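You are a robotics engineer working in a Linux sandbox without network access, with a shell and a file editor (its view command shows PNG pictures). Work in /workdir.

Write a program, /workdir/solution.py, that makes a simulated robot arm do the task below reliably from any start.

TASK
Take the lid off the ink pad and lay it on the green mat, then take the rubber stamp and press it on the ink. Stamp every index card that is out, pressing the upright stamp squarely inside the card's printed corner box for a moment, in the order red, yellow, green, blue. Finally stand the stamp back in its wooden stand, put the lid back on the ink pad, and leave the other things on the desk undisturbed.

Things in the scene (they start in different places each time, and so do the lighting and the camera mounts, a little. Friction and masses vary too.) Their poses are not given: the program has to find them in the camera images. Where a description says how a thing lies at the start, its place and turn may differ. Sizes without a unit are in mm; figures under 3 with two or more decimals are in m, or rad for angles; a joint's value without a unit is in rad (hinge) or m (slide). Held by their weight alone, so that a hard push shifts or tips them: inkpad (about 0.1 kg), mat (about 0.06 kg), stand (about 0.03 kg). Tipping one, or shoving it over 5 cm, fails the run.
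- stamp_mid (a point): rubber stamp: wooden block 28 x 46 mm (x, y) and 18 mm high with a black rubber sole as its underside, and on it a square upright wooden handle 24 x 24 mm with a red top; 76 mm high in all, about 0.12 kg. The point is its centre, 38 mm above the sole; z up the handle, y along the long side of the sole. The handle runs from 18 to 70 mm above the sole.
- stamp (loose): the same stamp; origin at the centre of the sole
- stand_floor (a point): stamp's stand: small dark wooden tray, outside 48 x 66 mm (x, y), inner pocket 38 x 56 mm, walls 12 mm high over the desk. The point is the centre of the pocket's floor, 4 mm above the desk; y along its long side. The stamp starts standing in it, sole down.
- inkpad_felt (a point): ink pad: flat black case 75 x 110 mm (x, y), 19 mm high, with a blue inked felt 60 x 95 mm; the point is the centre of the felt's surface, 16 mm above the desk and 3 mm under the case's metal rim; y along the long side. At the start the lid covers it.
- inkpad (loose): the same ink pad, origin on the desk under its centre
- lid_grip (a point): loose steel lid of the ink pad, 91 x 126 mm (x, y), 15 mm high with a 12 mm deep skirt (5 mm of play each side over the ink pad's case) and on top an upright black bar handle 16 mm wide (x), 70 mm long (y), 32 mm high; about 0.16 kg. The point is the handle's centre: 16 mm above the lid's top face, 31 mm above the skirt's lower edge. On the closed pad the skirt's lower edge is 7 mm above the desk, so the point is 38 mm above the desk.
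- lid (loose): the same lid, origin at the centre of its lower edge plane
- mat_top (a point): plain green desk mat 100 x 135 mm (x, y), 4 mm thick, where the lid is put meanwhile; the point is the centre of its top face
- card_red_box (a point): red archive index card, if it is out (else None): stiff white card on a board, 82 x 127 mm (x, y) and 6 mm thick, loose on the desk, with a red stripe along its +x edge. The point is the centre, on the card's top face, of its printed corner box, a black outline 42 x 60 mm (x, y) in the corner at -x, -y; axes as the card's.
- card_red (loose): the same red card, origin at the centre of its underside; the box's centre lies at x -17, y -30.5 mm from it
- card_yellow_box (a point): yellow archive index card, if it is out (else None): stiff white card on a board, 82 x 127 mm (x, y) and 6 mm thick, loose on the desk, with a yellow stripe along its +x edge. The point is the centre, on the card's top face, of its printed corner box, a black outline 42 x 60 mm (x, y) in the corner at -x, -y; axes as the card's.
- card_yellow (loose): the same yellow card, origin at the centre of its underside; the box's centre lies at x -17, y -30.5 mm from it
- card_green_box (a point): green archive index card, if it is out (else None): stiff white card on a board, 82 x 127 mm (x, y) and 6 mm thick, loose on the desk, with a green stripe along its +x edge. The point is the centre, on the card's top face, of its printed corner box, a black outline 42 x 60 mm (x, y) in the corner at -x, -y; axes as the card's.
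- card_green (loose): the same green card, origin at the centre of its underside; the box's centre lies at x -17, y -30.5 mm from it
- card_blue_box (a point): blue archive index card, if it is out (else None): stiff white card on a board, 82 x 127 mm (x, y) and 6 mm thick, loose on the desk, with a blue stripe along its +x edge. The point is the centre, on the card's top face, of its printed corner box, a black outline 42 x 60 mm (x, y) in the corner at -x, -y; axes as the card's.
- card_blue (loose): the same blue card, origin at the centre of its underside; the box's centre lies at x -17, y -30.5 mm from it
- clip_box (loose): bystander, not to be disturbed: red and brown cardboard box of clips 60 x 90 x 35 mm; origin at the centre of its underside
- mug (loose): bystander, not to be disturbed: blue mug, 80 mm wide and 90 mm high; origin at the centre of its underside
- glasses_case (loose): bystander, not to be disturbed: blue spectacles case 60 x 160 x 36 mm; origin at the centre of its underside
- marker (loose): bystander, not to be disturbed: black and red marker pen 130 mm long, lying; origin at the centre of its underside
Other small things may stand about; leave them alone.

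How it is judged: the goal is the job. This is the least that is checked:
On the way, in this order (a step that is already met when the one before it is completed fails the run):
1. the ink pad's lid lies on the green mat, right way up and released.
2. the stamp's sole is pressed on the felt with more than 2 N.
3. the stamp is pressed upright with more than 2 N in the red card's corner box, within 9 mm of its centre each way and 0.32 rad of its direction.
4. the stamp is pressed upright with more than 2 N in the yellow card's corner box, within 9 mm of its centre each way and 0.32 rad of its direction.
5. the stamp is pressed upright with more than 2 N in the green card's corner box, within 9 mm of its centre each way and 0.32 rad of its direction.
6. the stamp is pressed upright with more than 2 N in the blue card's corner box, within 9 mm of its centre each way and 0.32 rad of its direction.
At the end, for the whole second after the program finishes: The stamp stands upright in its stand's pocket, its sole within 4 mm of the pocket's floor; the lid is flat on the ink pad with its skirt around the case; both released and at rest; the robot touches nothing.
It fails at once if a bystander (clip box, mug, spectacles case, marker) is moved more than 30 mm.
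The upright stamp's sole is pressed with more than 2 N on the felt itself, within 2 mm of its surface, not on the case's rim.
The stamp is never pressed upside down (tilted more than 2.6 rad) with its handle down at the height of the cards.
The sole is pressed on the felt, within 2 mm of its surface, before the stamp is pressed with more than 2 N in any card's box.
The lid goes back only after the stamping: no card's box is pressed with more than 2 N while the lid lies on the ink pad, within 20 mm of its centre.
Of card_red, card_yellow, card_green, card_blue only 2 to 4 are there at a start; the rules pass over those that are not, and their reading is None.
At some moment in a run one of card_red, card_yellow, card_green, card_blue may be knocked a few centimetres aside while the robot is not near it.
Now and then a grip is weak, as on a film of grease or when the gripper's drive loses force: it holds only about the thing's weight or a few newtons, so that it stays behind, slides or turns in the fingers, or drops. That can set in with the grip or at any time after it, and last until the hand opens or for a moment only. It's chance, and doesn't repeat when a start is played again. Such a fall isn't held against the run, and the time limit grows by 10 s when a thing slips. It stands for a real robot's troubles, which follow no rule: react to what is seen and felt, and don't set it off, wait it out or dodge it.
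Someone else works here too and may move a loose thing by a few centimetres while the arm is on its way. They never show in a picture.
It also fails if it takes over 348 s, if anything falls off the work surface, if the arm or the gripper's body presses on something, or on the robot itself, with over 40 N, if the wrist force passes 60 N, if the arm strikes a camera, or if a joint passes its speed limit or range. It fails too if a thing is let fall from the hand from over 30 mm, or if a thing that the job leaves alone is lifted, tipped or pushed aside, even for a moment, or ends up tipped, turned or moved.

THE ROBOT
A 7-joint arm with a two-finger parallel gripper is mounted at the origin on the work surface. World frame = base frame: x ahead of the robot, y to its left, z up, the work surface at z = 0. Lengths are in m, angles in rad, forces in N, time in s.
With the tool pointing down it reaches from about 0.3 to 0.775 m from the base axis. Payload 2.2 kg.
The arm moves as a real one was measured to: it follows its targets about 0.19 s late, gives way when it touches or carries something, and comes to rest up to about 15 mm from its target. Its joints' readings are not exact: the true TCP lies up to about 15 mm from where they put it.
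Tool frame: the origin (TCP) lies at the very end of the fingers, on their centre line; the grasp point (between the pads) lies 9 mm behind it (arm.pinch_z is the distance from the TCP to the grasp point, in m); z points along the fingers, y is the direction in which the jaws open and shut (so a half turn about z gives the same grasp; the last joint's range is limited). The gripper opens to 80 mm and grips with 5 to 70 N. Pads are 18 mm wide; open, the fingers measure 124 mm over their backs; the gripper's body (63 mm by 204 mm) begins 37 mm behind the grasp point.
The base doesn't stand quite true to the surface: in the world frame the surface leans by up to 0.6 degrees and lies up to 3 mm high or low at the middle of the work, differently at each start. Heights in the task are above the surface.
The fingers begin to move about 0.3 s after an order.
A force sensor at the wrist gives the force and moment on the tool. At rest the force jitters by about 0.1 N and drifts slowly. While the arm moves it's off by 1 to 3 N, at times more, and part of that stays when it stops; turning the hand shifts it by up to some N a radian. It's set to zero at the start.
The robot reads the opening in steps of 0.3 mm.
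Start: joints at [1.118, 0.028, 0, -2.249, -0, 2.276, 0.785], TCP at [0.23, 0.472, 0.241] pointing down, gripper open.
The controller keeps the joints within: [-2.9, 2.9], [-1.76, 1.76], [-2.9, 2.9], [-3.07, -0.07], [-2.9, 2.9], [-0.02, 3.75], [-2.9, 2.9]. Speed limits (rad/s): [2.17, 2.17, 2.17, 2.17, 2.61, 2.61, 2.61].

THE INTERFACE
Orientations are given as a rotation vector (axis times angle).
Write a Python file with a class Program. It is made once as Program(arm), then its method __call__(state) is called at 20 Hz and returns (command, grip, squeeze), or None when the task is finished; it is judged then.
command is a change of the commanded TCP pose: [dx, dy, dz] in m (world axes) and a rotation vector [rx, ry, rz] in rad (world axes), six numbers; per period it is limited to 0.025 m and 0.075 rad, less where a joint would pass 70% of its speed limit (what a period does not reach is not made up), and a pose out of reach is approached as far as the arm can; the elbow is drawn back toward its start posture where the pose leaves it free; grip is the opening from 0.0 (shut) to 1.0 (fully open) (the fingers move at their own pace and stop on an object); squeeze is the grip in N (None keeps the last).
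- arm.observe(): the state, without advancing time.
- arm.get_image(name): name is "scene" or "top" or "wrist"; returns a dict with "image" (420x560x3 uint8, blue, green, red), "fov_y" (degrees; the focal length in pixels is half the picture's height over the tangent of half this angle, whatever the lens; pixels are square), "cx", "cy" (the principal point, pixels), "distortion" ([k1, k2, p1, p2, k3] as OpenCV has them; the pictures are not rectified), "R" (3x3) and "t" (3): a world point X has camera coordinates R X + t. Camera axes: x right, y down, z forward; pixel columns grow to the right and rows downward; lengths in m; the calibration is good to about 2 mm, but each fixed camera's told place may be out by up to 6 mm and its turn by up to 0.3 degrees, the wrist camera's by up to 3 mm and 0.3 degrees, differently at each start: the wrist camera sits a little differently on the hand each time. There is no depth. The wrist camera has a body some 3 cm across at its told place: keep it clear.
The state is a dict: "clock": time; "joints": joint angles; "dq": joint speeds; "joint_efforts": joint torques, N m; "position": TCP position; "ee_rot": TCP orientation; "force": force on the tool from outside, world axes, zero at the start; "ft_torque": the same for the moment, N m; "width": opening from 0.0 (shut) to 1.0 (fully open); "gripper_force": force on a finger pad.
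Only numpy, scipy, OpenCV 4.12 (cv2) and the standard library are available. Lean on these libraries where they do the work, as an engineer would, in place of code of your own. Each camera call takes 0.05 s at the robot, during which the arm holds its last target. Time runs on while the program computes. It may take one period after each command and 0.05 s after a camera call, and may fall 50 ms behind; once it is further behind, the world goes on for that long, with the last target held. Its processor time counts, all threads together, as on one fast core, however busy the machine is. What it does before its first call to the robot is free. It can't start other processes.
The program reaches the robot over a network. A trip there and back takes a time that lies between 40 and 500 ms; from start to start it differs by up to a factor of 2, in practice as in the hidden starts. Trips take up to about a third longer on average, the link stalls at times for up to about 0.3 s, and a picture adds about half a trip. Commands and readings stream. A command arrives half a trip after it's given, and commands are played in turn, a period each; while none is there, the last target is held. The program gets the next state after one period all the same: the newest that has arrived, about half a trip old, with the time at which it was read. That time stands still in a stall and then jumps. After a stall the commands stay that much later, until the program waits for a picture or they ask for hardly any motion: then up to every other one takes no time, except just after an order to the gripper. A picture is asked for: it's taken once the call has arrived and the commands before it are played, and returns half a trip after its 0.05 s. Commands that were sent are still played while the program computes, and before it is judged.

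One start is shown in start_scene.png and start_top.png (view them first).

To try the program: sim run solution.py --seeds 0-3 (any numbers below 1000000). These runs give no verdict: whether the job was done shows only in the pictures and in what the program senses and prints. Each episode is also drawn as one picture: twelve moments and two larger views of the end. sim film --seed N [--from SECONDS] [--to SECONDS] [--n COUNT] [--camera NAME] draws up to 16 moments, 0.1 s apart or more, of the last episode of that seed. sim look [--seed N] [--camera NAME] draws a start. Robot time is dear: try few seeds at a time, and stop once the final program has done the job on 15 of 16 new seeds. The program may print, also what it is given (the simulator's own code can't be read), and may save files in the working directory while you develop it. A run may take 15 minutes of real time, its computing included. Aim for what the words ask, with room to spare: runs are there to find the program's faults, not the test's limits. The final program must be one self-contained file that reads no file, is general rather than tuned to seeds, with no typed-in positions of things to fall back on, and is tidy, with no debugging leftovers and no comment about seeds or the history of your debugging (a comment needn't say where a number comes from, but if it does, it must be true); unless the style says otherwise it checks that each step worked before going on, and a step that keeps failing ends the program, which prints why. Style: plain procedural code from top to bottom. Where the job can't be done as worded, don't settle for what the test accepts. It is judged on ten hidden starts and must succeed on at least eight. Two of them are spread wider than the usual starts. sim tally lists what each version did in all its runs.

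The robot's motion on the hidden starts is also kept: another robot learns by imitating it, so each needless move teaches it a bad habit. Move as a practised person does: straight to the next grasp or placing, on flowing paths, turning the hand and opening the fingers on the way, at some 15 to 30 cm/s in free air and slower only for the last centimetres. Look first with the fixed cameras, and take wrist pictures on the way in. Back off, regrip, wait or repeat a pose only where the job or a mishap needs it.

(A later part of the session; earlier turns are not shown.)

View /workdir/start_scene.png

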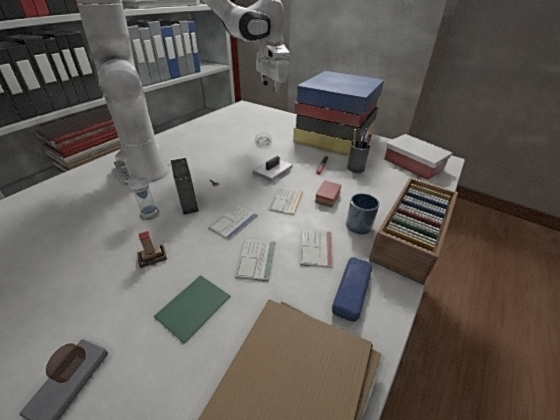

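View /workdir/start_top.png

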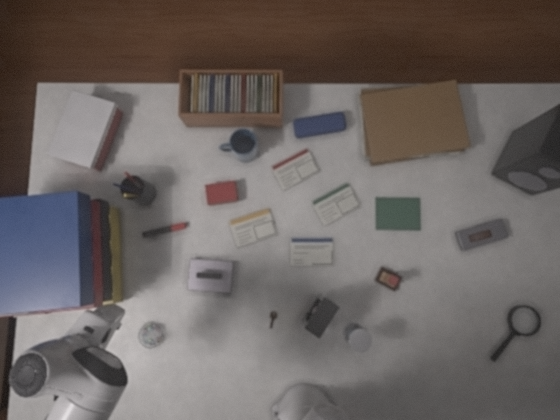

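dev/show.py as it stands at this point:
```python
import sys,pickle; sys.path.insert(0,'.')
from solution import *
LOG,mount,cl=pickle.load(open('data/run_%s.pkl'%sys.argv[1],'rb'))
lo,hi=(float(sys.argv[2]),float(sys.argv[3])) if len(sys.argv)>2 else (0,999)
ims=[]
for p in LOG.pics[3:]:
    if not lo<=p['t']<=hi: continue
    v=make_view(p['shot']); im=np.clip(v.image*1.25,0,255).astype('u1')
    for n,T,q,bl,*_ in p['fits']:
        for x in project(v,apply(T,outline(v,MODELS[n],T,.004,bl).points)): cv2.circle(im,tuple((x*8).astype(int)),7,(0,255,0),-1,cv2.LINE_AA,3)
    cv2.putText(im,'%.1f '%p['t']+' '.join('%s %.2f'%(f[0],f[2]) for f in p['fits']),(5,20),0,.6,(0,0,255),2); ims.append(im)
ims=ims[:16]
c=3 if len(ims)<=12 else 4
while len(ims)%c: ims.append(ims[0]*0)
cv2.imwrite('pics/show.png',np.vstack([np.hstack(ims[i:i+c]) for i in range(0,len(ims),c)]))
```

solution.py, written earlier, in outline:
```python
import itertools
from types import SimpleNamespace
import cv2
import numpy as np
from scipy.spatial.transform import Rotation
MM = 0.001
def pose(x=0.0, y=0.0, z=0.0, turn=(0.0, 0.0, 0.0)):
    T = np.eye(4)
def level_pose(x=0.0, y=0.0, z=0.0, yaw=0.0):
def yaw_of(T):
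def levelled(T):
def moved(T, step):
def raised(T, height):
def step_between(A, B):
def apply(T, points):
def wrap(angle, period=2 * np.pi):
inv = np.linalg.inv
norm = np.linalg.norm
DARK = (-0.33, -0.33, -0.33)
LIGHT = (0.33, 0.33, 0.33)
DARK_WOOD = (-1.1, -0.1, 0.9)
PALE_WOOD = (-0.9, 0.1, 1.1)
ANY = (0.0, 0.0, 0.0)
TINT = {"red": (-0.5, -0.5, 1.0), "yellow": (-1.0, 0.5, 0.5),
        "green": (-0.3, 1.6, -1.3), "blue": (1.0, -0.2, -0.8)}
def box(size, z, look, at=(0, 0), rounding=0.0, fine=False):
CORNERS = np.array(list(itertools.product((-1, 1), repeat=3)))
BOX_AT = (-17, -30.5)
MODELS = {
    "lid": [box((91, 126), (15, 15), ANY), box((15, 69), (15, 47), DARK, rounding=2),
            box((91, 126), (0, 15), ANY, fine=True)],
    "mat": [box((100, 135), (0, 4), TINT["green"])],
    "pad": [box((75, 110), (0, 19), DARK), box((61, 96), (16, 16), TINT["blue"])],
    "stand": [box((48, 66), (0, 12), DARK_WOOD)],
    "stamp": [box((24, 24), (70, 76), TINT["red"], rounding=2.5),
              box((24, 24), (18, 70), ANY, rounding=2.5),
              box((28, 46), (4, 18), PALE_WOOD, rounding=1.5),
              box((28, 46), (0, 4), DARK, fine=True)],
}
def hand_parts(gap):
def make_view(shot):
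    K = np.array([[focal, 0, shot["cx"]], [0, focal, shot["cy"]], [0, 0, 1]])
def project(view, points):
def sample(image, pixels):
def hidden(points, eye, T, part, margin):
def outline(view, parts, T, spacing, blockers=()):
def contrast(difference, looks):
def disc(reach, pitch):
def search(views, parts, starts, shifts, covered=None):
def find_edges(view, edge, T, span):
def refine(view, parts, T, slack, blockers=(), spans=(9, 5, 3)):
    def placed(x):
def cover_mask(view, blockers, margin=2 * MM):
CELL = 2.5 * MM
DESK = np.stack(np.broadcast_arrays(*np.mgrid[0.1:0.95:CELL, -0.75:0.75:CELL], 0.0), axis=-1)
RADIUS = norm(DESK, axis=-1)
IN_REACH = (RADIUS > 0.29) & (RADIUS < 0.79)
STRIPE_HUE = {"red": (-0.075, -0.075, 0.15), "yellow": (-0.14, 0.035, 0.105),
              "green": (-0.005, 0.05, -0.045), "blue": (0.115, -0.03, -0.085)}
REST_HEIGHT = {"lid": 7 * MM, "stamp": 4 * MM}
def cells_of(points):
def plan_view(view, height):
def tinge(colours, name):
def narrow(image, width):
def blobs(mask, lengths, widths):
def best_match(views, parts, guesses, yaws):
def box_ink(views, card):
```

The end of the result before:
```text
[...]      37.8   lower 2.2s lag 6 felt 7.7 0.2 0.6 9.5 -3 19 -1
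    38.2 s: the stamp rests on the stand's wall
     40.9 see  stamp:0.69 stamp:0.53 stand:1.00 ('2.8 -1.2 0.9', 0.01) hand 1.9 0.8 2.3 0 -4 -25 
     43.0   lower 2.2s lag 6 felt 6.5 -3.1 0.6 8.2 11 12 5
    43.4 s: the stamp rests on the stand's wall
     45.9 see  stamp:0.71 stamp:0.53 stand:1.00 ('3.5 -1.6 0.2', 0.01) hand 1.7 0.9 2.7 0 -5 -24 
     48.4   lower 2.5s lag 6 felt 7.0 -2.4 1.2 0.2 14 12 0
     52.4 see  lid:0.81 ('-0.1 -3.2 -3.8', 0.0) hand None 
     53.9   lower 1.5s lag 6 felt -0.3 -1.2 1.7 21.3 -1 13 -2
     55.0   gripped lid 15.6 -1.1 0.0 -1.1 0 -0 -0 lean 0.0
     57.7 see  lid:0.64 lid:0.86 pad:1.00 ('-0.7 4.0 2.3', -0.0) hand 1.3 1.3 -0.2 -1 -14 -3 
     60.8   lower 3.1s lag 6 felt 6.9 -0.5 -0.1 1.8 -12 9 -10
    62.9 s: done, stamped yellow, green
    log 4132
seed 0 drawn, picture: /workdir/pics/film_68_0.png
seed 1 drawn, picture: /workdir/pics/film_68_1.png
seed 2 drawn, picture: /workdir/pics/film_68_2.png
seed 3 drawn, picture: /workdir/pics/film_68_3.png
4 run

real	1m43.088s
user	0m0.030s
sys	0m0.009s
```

```bash
cd /workdir; python3 dev/show.py 3079 0 51; cp pics/show.png pics/show2.png; python3 dev/show.py 4132
```

View /workdir/pics/show2.png

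View /workdir/pics/show.png

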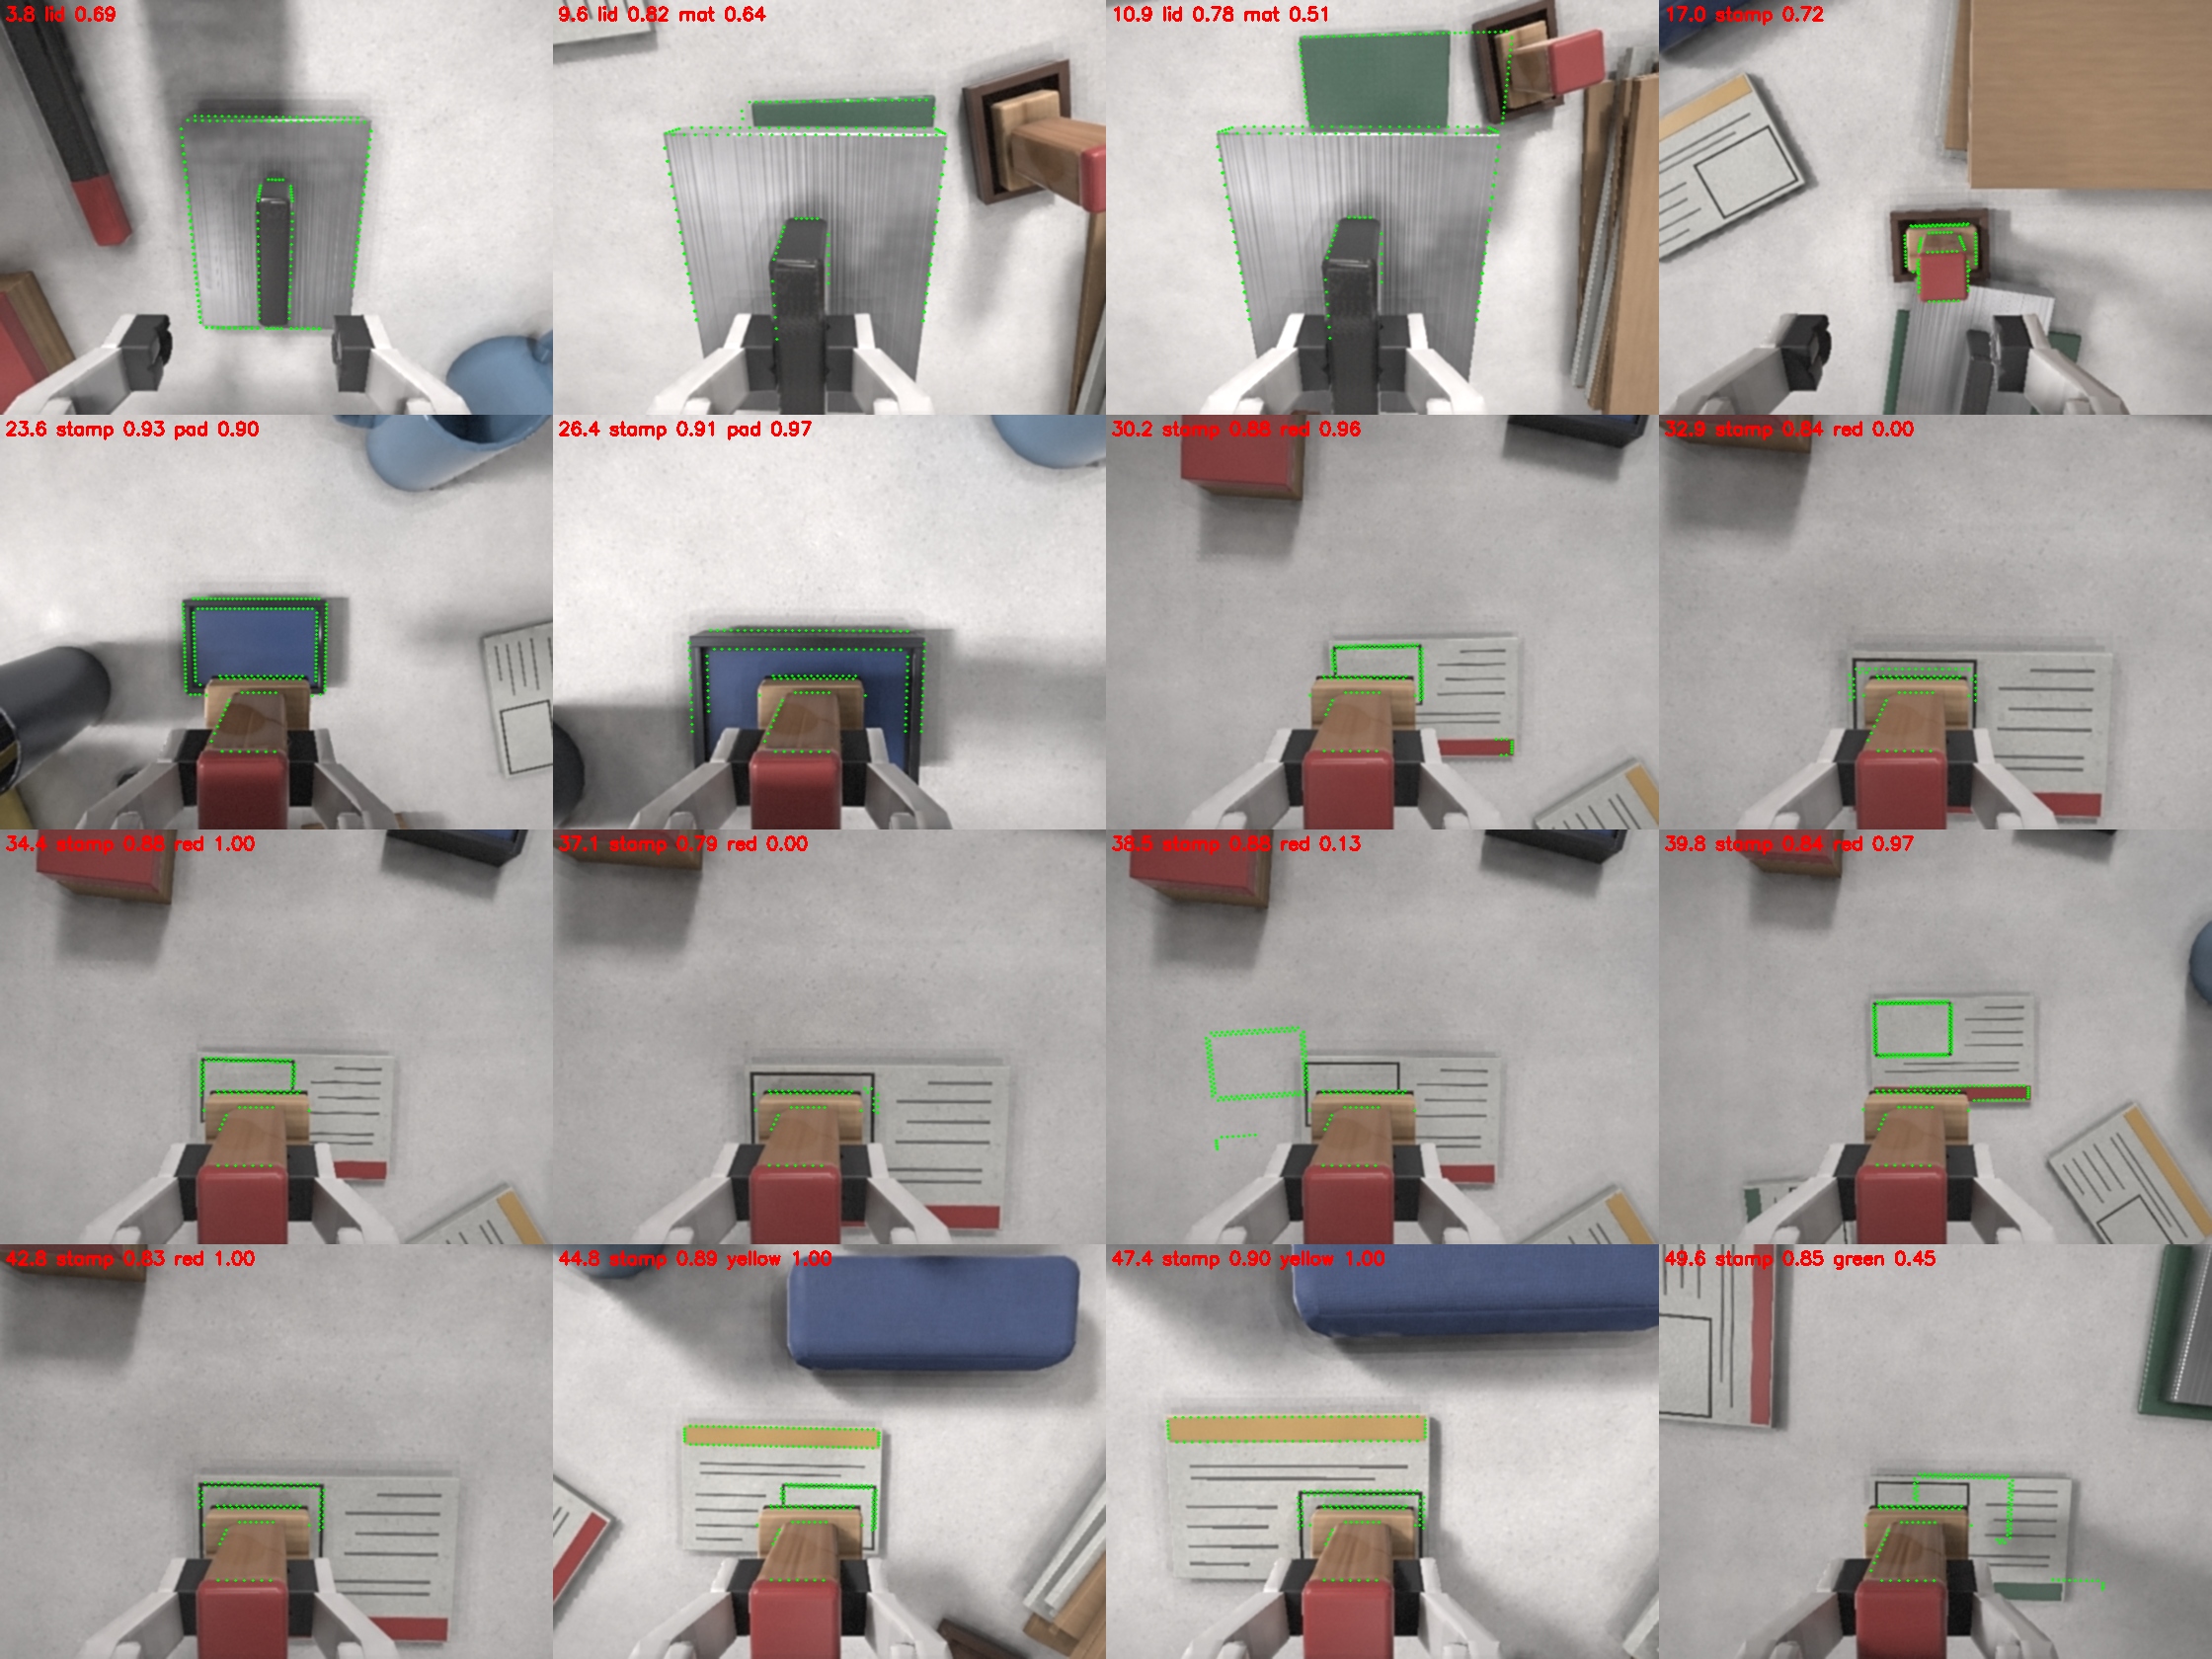

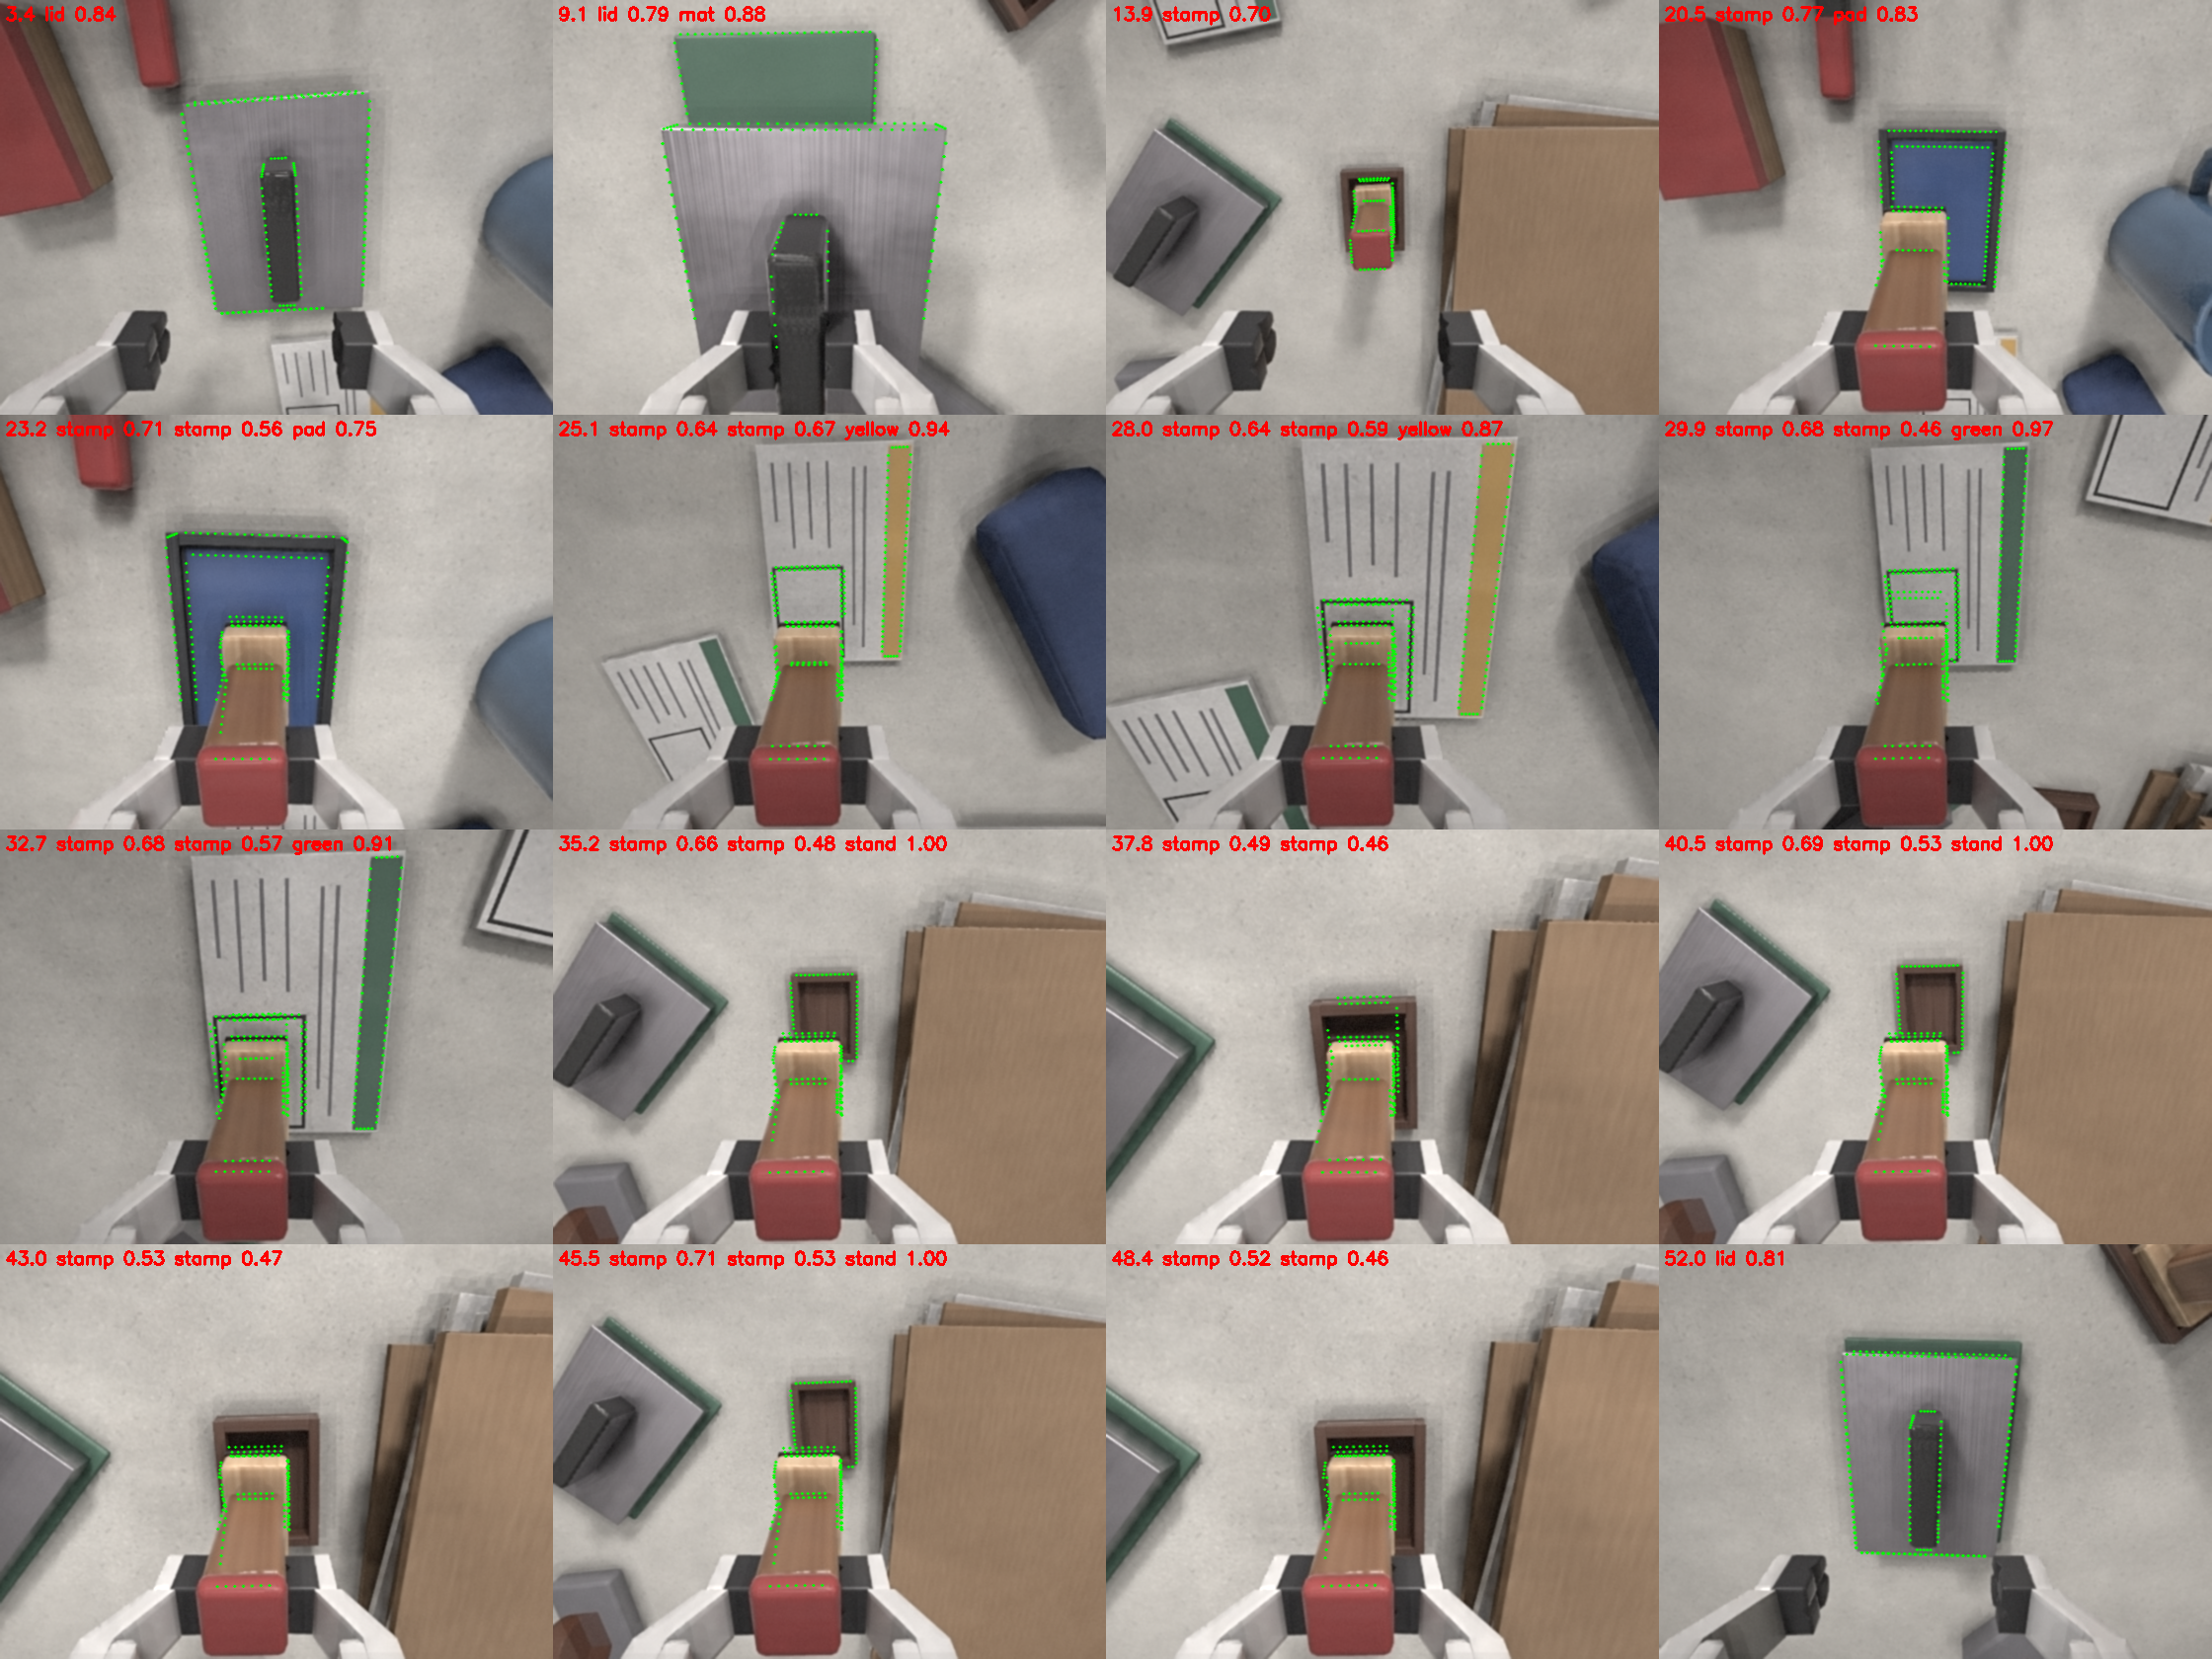

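```bash
cd /workdir; cat > dev/tilt.py <<'E'
import sys,pickle; sys.path.insert(0,'.')
from solution import *
np.set_printoptions(linewidth=200,suppress=True,precision=1)
for key in sys.argv[1:]:
  LOG,mount,cl=pickle.load(open('data/run_%s.pkl'%key,'rb')); print(key)
  for p in LOG.pics[3:]:
    v=make_view(p['shot'])
    for n,T,q,bl,*_ in p['fits']:
        if n==p['held'] or q<.6: continue
        T2,q2=refine(v,MODELS[n],T,np.array([.01,.01,.01,.04,.04,.1]),bl,(5,4,3))
        az=np.arctan2(T[1,3],T[0,3]); nn=level_pose(yaw=-az)[:3,:3]@T2[:3,2]
        H=v.pose@inv(mount)
        print('  %5.1f %6s az %5.2f yaw %5.2f h %3.0f q %.2f %.2f'%(p['t'],n,az,np.arctan2(H[1,0],H[0,0]),H[2,3]*1000,q,q2),'normal(rad,tan)',nn[:2]*1000,T[:3,3]*1000,(T2-T)[:3,3]*1000)
E
python3 dev/tilt.py 4947 7151 3079 4132 2854
```

```text
4947
    3.1    lid az  0.54 yaw  1.29 h 103 q 0.71 0.76 normal(rad,tan) [10.7 23.1] [546.5 329.2  17.6] [ 0.3  0.2 -0.5]
    7.7    mat az  0.80 yaw  2.23 h  95 q 0.78 0.77 normal(rad,tan) [0.  0.6] [381.8 393.2   6.3] [ 0.   0.  -0.2]
   14.3  stamp az -0.32 yaw  2.95 h 123 q 0.69 0.77 normal(rad,tan) [-19.   21.9] [ 621.4 -207.4   10.2] [-1.  -0.8  2.7]
   20.2    pad az  0.54 yaw  2.91 h 126 q 0.97 0.97 normal(rad,tan) [-12.3  21.5] [549.8 331.5  11. ] [ 0.3 -0.1 -0.1]
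   23.2    pad az  0.54 yaw  2.93 h  71 q 0.85 0.88 normal(rad,tan) [-26.4  17.3] [549.9 333.2  10.3] [ 0.3 -0.1  0.1]
   25.6 yellow az  0.16 yaw  1.62 h 115 q 0.95 1.00 normal(rad,tan) [-29.2   9.7] [558.6  91.    6.2] [ 0.2  0.1 -0.2]
   28.8 yellow az  0.16 yaw  1.53 h  59 q 0.93 0.99 normal(rad,tan) [-38.2  -0.6] [558.   92.2   5.6] [0.5 0.7 0.7]
   31.6   blue az -0.16 yaw  2.99 h 108 q 0.95 0.98 normal(rad,tan) [10.2 26.6] [454.6 -71.5   5.5] [-0.1 -0.  -0.1]
   34.6   blue az -0.15 yaw  3.06 h  57 q 0.97 1.00 normal(rad,tan) [14.  22.1] [454.6 -69.3   5.7] [-0.2 -0.   0.2]
   36.6  stand az -0.32 yaw  2.97 h 111 q 0.98 0.98 normal(rad,tan) [-3.1  0.5] [ 621.2 -208.8    8.9] [-0.   0.   0.2]
   44.2    lid az  0.80 yaw  2.30 h 112 q 0.73 0.82 normal(rad,tan) [-6.7 23.7] [385.2 393.   15.9] [ 0.9 -0.4 -1.9]
   49.0    pad az  0.54 yaw  1.38 h 100 q 0.90 0.90 normal(rad,tan) [10.5  6.6] [549.4 331.8  11.9] [-0.  -0.2  0.3]
   53.4    lid az  0.54 yaw  1.34 h 103 q 0.69 0.69 normal(rad,tan) [ 8.6 19.2] [548.8 328.8  17. ] [ 0. -0.  0.]
7151
    2.7    lid az  0.72 yaw  1.78 h 103 q 0.75 0.82 normal(rad,tan) [10.6 24.2] [388.6 338.4  13.2] [ 0.3 -0.5 -1.3]
    8.9    mat az -0.84 yaw  1.23 h  97 q 0.81 0.80 normal(rad,tan) [-0.1  0.2] [ 330.5 -371.7    4. ] [ 0.  -0.  -0.1]
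   10.1    mat az -0.85 yaw  1.22 h 150 q 0.81 0.81 normal(rad,tan) [-3.1  5.8] [ 327.1 -373.     4.1] [ 0.  -0.   0.1]
   17.3  stamp az  0.55 yaw  1.41 h 123 q 0.78 0.84 normal(rad,tan) [ 5.1 19.9] [557.7 345.1   5.4] [ 0.5 -0.4  2.2]
   21.5    pad az  0.72 yaw  1.81 h 115 q 0.75 0.64 normal(rad,tan) [-33.  -38.2] [389.  339.2   4.6] [-0.  -0.8 -0.2]
   24.3    pad az  0.72 yaw  1.80 h  64 q 0.97 0.97 normal(rad,tan) [0.6 8. ] [390.  339.3   4.8] [ 0.1 -0.1  0.3]
   26.4    red az  0.22 yaw  1.43 h 107 q 0.98 0.98 normal(rad,tan) [11.8 -3. ] [518.6 113.8   3.8] [-0.1  0.1  0.5]
   29.1    red az  0.22 yaw  1.48 h  54 q 0.92 1.00 normal(rad,tan) [-39.9 -13.5] [518.8 114.2   2.9] [ 0.2 -0.1 -1. ]
   30.7 yellow az -0.14 yaw  1.28 h 108 q 1.00 1.00 normal(rad,tan) [5.1 0.1] [492.  -70.8   0.4] [-0.1 -0.  -0.2]
   33.3 yellow az -0.14 yaw  1.24 h  54 q 1.00 1.00 normal(rad,tan) [33.4 -0.4] [492.1 -69.4   1. ] [-0.3 -0.1 -0.8]
   35.0  green az  0.03 yaw  0.83 h 113 q 0.91 0.89 normal(rad,tan) [-16.2  25. ] [656.9  18.2   3. ] [ 0.1 -0.4 -1.7]
   37.3  green az  0.03 yaw  0.81 h  54 q 0.91 0.94 normal(rad,tan) [-52.   23.8] [656.8  19.2   1.3] [-0.   0.2  0.5]
   39.7  stand az  0.55 yaw  1.40 h 109 q 0.98 0.98 normal(rad,tan) [-0.4  0.1] [559.6 346.8   5.4] [-0.2  0.2  1.6]
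   47.0    lid az -0.85 yaw  1.22 h 109 q 0.76 0.77 normal(rad,tan) [-15.2  23.2] [ 328.9 -377.1   12.1] [ 0.  -0.1 -0.2]
   53.0    pad az  0.71 yaw  1.82 h  96 q 0.92 0.92 normal(rad,tan) [0.7 0. ] [390.2 338.6   4.7] [ 0.  0. -0.]
   58.1    lid az  0.71 yaw  1.81 h  97 q 0.69 0.69 normal(rad,tan) [12.1 26.8] [392.9 338.3  11.1] [ 0.  0. -0.]
3079
    3.8    lid az  0.47 yaw  1.39 h 101 q 0.69 0.77 normal(rad,tan) [-17.8  13.8] [631.4 318.2  15.2] [ 0.3 -0.   0.1]
    9.6    mat az -0.41 yaw  1.56 h 101 q 0.64 0.61 normal(rad,tan) [-0.  0.] [ 561.5 -245.6    8.7] [ 0.2 -0.   0. ]
   17.0  stamp az -0.29 yaw  0.17 h 125 q 0.72 0.81 normal(rad,tan) [-5.7 17.8] [ 665.4 -199.     6.3] [ 0.3 -1.1  1. ]
   23.6    pad az  0.46 yaw -0.18 h 171 q 0.90 0.89 normal(rad,tan) [ 24.9 -19.1] [635.3 318.2   6.7] [-0.2  0.   0.2]
   26.4    pad az  0.47 yaw -0.17 h  69 q 0.97 0.98 normal(rad,tan) [-19.4  11.2] [635.4 322.2   7.8] [ 0.2 -0.  -0.4]
   30.2    red az  0.16 yaw  1.60 h 119 q 0.96 1.00 normal(rad,tan) [-34.7  14.3] [542.5  89.5   1.1] [ 0.4 -0.2 -1.4]
   34.4    red az  0.16 yaw  1.65 h 107 q 1.00 1.00 normal(rad,tan) [-0.1  0.5] [543.5  89.6  -2.2] [-0.  -0.1 -0.2]
   39.8    red az  0.16 yaw  1.61 h 153 q 0.97 1.00 normal(rad,tan) [-31.7  16.9] [544.3  89.1  -3.2] [0.2 0.3 1.2]
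   42.8    red az  0.17 yaw  1.62 h  54 q 1.00 1.00 normal(rad,tan) [-1.8  1.5] [546.1  92.4  -1.3] [0.  0.  0.1]
   44.8 yellow az -0.04 yaw  0.66 h 108 q 1.00 1.00 normal(rad,tan) [ -4.  -15.2] [690.  -25.9   1.4] [ 0.1 -0.  -0.1]
   47.4 yellow az -0.04 yaw  0.64 h  55 q 1.00 1.00 normal(rad,tan) [-41.6  -3.9] [689.5 -24.7   1.2] [ 0.2  0.2 -0.3]
   50.7  green az -0.18 yaw  0.11 h 154 q 0.93 0.93 normal(rad,tan) [-2.4 13.9] [423.7 -77.5  -3.7] [ 0.  -0.   0.1]
   53.8  green az -0.16 yaw  0.11 h  53 q 0.76 0.76 normal(rad,tan) [-0.2  0.3] [424.2 -68.9  -3.8] [-0.2  0.2 -0.6]
   55.0  green az -0.31 yaw  0.12 h 102 q 0.60 0.61 normal(rad,tan) [-15.7   5.9] [ 433.  -137.7  -15.8] [-0.1 -0.3 -0.8]
   59.5  green az -0.22 yaw  0.08 h 137 q 1.00 1.00 normal(rad,tan) [ 3.  -1.2] [356.7 -81.6 -14.5] [ 0.3 -0.6  2. ]
   61.9  green az -0.18 yaw  0.08 h 136 q 1.00 1.00 normal(rad,tan) [14.7 -6.4] [429.1 -78.8  -4.6] [-0.   0.1 -0.4]
   67.3  green az -0.18 yaw  0.09 h 148 q 0.93 0.93 normal(rad,tan) [-1.5 11.6] [432.3 -79.3  -3.5] [ 0.1 -0.1  0.4]
4132
    3.4    lid az  0.30 yaw  1.56 h 104 q 0.84 0.88 normal(rad,tan) [-13.6  -1. ] [581.4 181.8  12.9] [0.2 0.1 0.2]
    9.1    mat az -0.56 yaw  1.04 h  96 q 0.88 0.88 normal(rad,tan) [-0.3  2.5] [ 511.7 -317.7   -0.8] [-0.  0.  0.]
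   13.9  stamp az -0.40 yaw  1.73 h 164 q 0.70 0.59 normal(rad,tan) [-19.3 -19. ] [ 662.4 -283.1   12.1] [ 1.7  0.3 -0.3]
   20.5    pad az  0.29 yaw  1.64 h 127 q 0.83 0.83 normal(rad,tan) [ 0.7 35.6] [587.6 178.2   5.7] [-0.   0.1 -0. ]
   23.2    pad az  0.30 yaw  1.66 h  69 q 0.75 0.84 normal(rad,tan) [-2.5 17.2] [587.3 181.1   4.2] [ 0.1 -0.6  0.2]
   25.1 yellow az  0.02 yaw  1.66 h 110 q 0.94 0.96 normal(rad,tan) [-36.8   0.4] [615.2  11.8   0.4] [ 0.1 -0.3 -0.6]
   28.0 yellow az  0.02 yaw  1.69 h  59 q 0.87 0.96 normal(rad,tan) [-43.4  -0.1] [615.   14.    2.8] [ 0.4 -0.7 -1.6]
   29.9  green az -0.21 yaw  1.89 h 106 q 0.97 0.97 normal(rad,tan) [-39.9 -25. ] [ 523.4 -112.5   -0.4] [ 0.3 -0.3 -1.2]
   32.7  green az -0.21 yaw  1.90 h  57 q 0.91 0.97 normal(rad,tan) [-39.3 -30. ] [ 523.5 -110.3    1.4] [ 0.5 -0.5 -1.7]
   35.2  stand az -0.41 yaw  1.76 h 159 q 1.00 1.00 normal(rad,tan) [ 8.2 -1.3] [ 662.5 -288.8    3.4] [-0.1  0.1  0.3]
   40.5  stand az -0.41 yaw  1.76 h 163 q 1.00 1.00 normal(rad,tan) [-0.1  3.7] [ 665.3 -290.     4.3] [-0.  0.  0.]
   45.5  stand az -0.41 yaw  1.75 h 168 q 1.00 1.00 normal(rad,tan) [4.4 4.3] [ 668.8 -291.6    4.5] [-0.1 -0.  -0. ]
   52.0    lid az -0.56 yaw  1.07 h 108 q 0.81 0.85 normal(rad,tan) [-9.2 32.5] [ 509.2 -319.6    7.8] [ 0.  -0.5 -1.6]
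   57.3    pad az  0.30 yaw  1.64 h  93 q 1.00 1.00 normal(rad,tan) [-0.2  0.3] [587.  182.2   3. ] [0.1 0.  0.1]
   62.4    lid az  0.30 yaw  1.61 h  95 q 0.87 0.87 normal(rad,tan) [-16.3   0.6] [589.4 179.9  12.2] [ 0. -0.  0.]
2854
    4.2    lid az -0.47 yaw  1.63 h 113 q 0.73 0.75 normal(rad,tan) [-12.3  16.2] [ 509.4 -258.9    8.7] [ 0.2 -0.6 -1.2]
   10.1    mat az  0.73 yaw  1.67 h  91 q 0.97 0.95 normal(rad,tan) [-0.6 -0.8] [348.4 309.1   2.2] [-0.1 -0.  -0.1]
   11.3    mat az  0.77 yaw  1.65 h 131 q 1.00 0.99 normal(rad,tan) [-1.1 -1.4] [346.6 335.2   2.3] [0. 0. 0.]
   16.6  stamp az  0.39 yaw  1.47 h 122 q 0.75 0.70 normal(rad,tan) [-3.4 11.6] [504.9 209.6   7.6] [ 0.5 -0.4  0.4]
   22.0    pad az -0.47 yaw  1.65 h 128 q 0.94 0.96 normal(rad,tan) [-16.6  19.5] [ 511.8 -260.5    0.2] [ 0.  -0.2  0.8]
   24.6    pad az -0.47 yaw  1.66 h  64 q 0.93 0.93 normal(rad,tan) [-7.  17.2] [ 512.8 -259.8   -0.3] [ 0.  -0.2  0.4]
   26.8    red az  0.15 yaw  2.51 h 106 q 0.97 0.97 normal(rad,tan) [-15.  -22.9] [428.1  62.8  -1.8] [ 0.2  0.  -0.7]
   29.3    red az  0.15 yaw  2.63 h  56 q 0.93 0.92 normal(rad,tan) [ -8.1 -21. ] [426.9  64.4  -0.1] [ 0.4 -0.  -0.8]
   31.3 yellow az  0.10 yaw -2.87 h 115 q 0.96 0.96 normal(rad,tan) [ 8.4 -8. ] [630.9  66.1  -1.2] [0.  0.  0.1]
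   33.6 yellow az  0.10 yaw -2.76 h  58 q 0.84 0.86 normal(rad,tan) [ 30.9 -16.7] [628.7  65.5   2.3] [ 0.2  0.3 -1.1]
   36.9   blue az -0.14 yaw  0.72 h 105 q 0.97 0.97 normal(rad,tan) [-30.3  16.2] [523.6 -75.5  -1.7] [-0.2 -0.2 -0.7]
   39.4   blue az -0.14 yaw  0.61 h  55 q 0.96 0.96 normal(rad,tan) [-44.1  16.8] [523.2 -74.7  -2. ] [-0.   0.2  0.3]
   41.5  stand az  0.39 yaw  1.36 h 111 q 0.96 0.96 normal(rad,tan) [  3.5 -19. ] [506.4 209.5   4. ] [-0.1  0.1  0.4]
   46.8    lid az  0.76 yaw  1.67 h  99 q 0.80 0.80 normal(rad,tan) [-13.3   8.4] [352.  334.    6.8] [0.1 0.1 0.2]
   52.3    pad az -0.47 yaw  1.67 h  91 q 0.95 0.95 normal(rad,tan) [-11.6  14.9] [ 512.3 -260.3   -0.6] [ 0.  -0.1  0.9]
   57.5    lid az -0.47 yaw  1.69 h  88 q 0.82 0.76 normal(rad,tan) [-5.  22.2] [ 509.1 -259.6    6.6] [0. 0. 0.]
```

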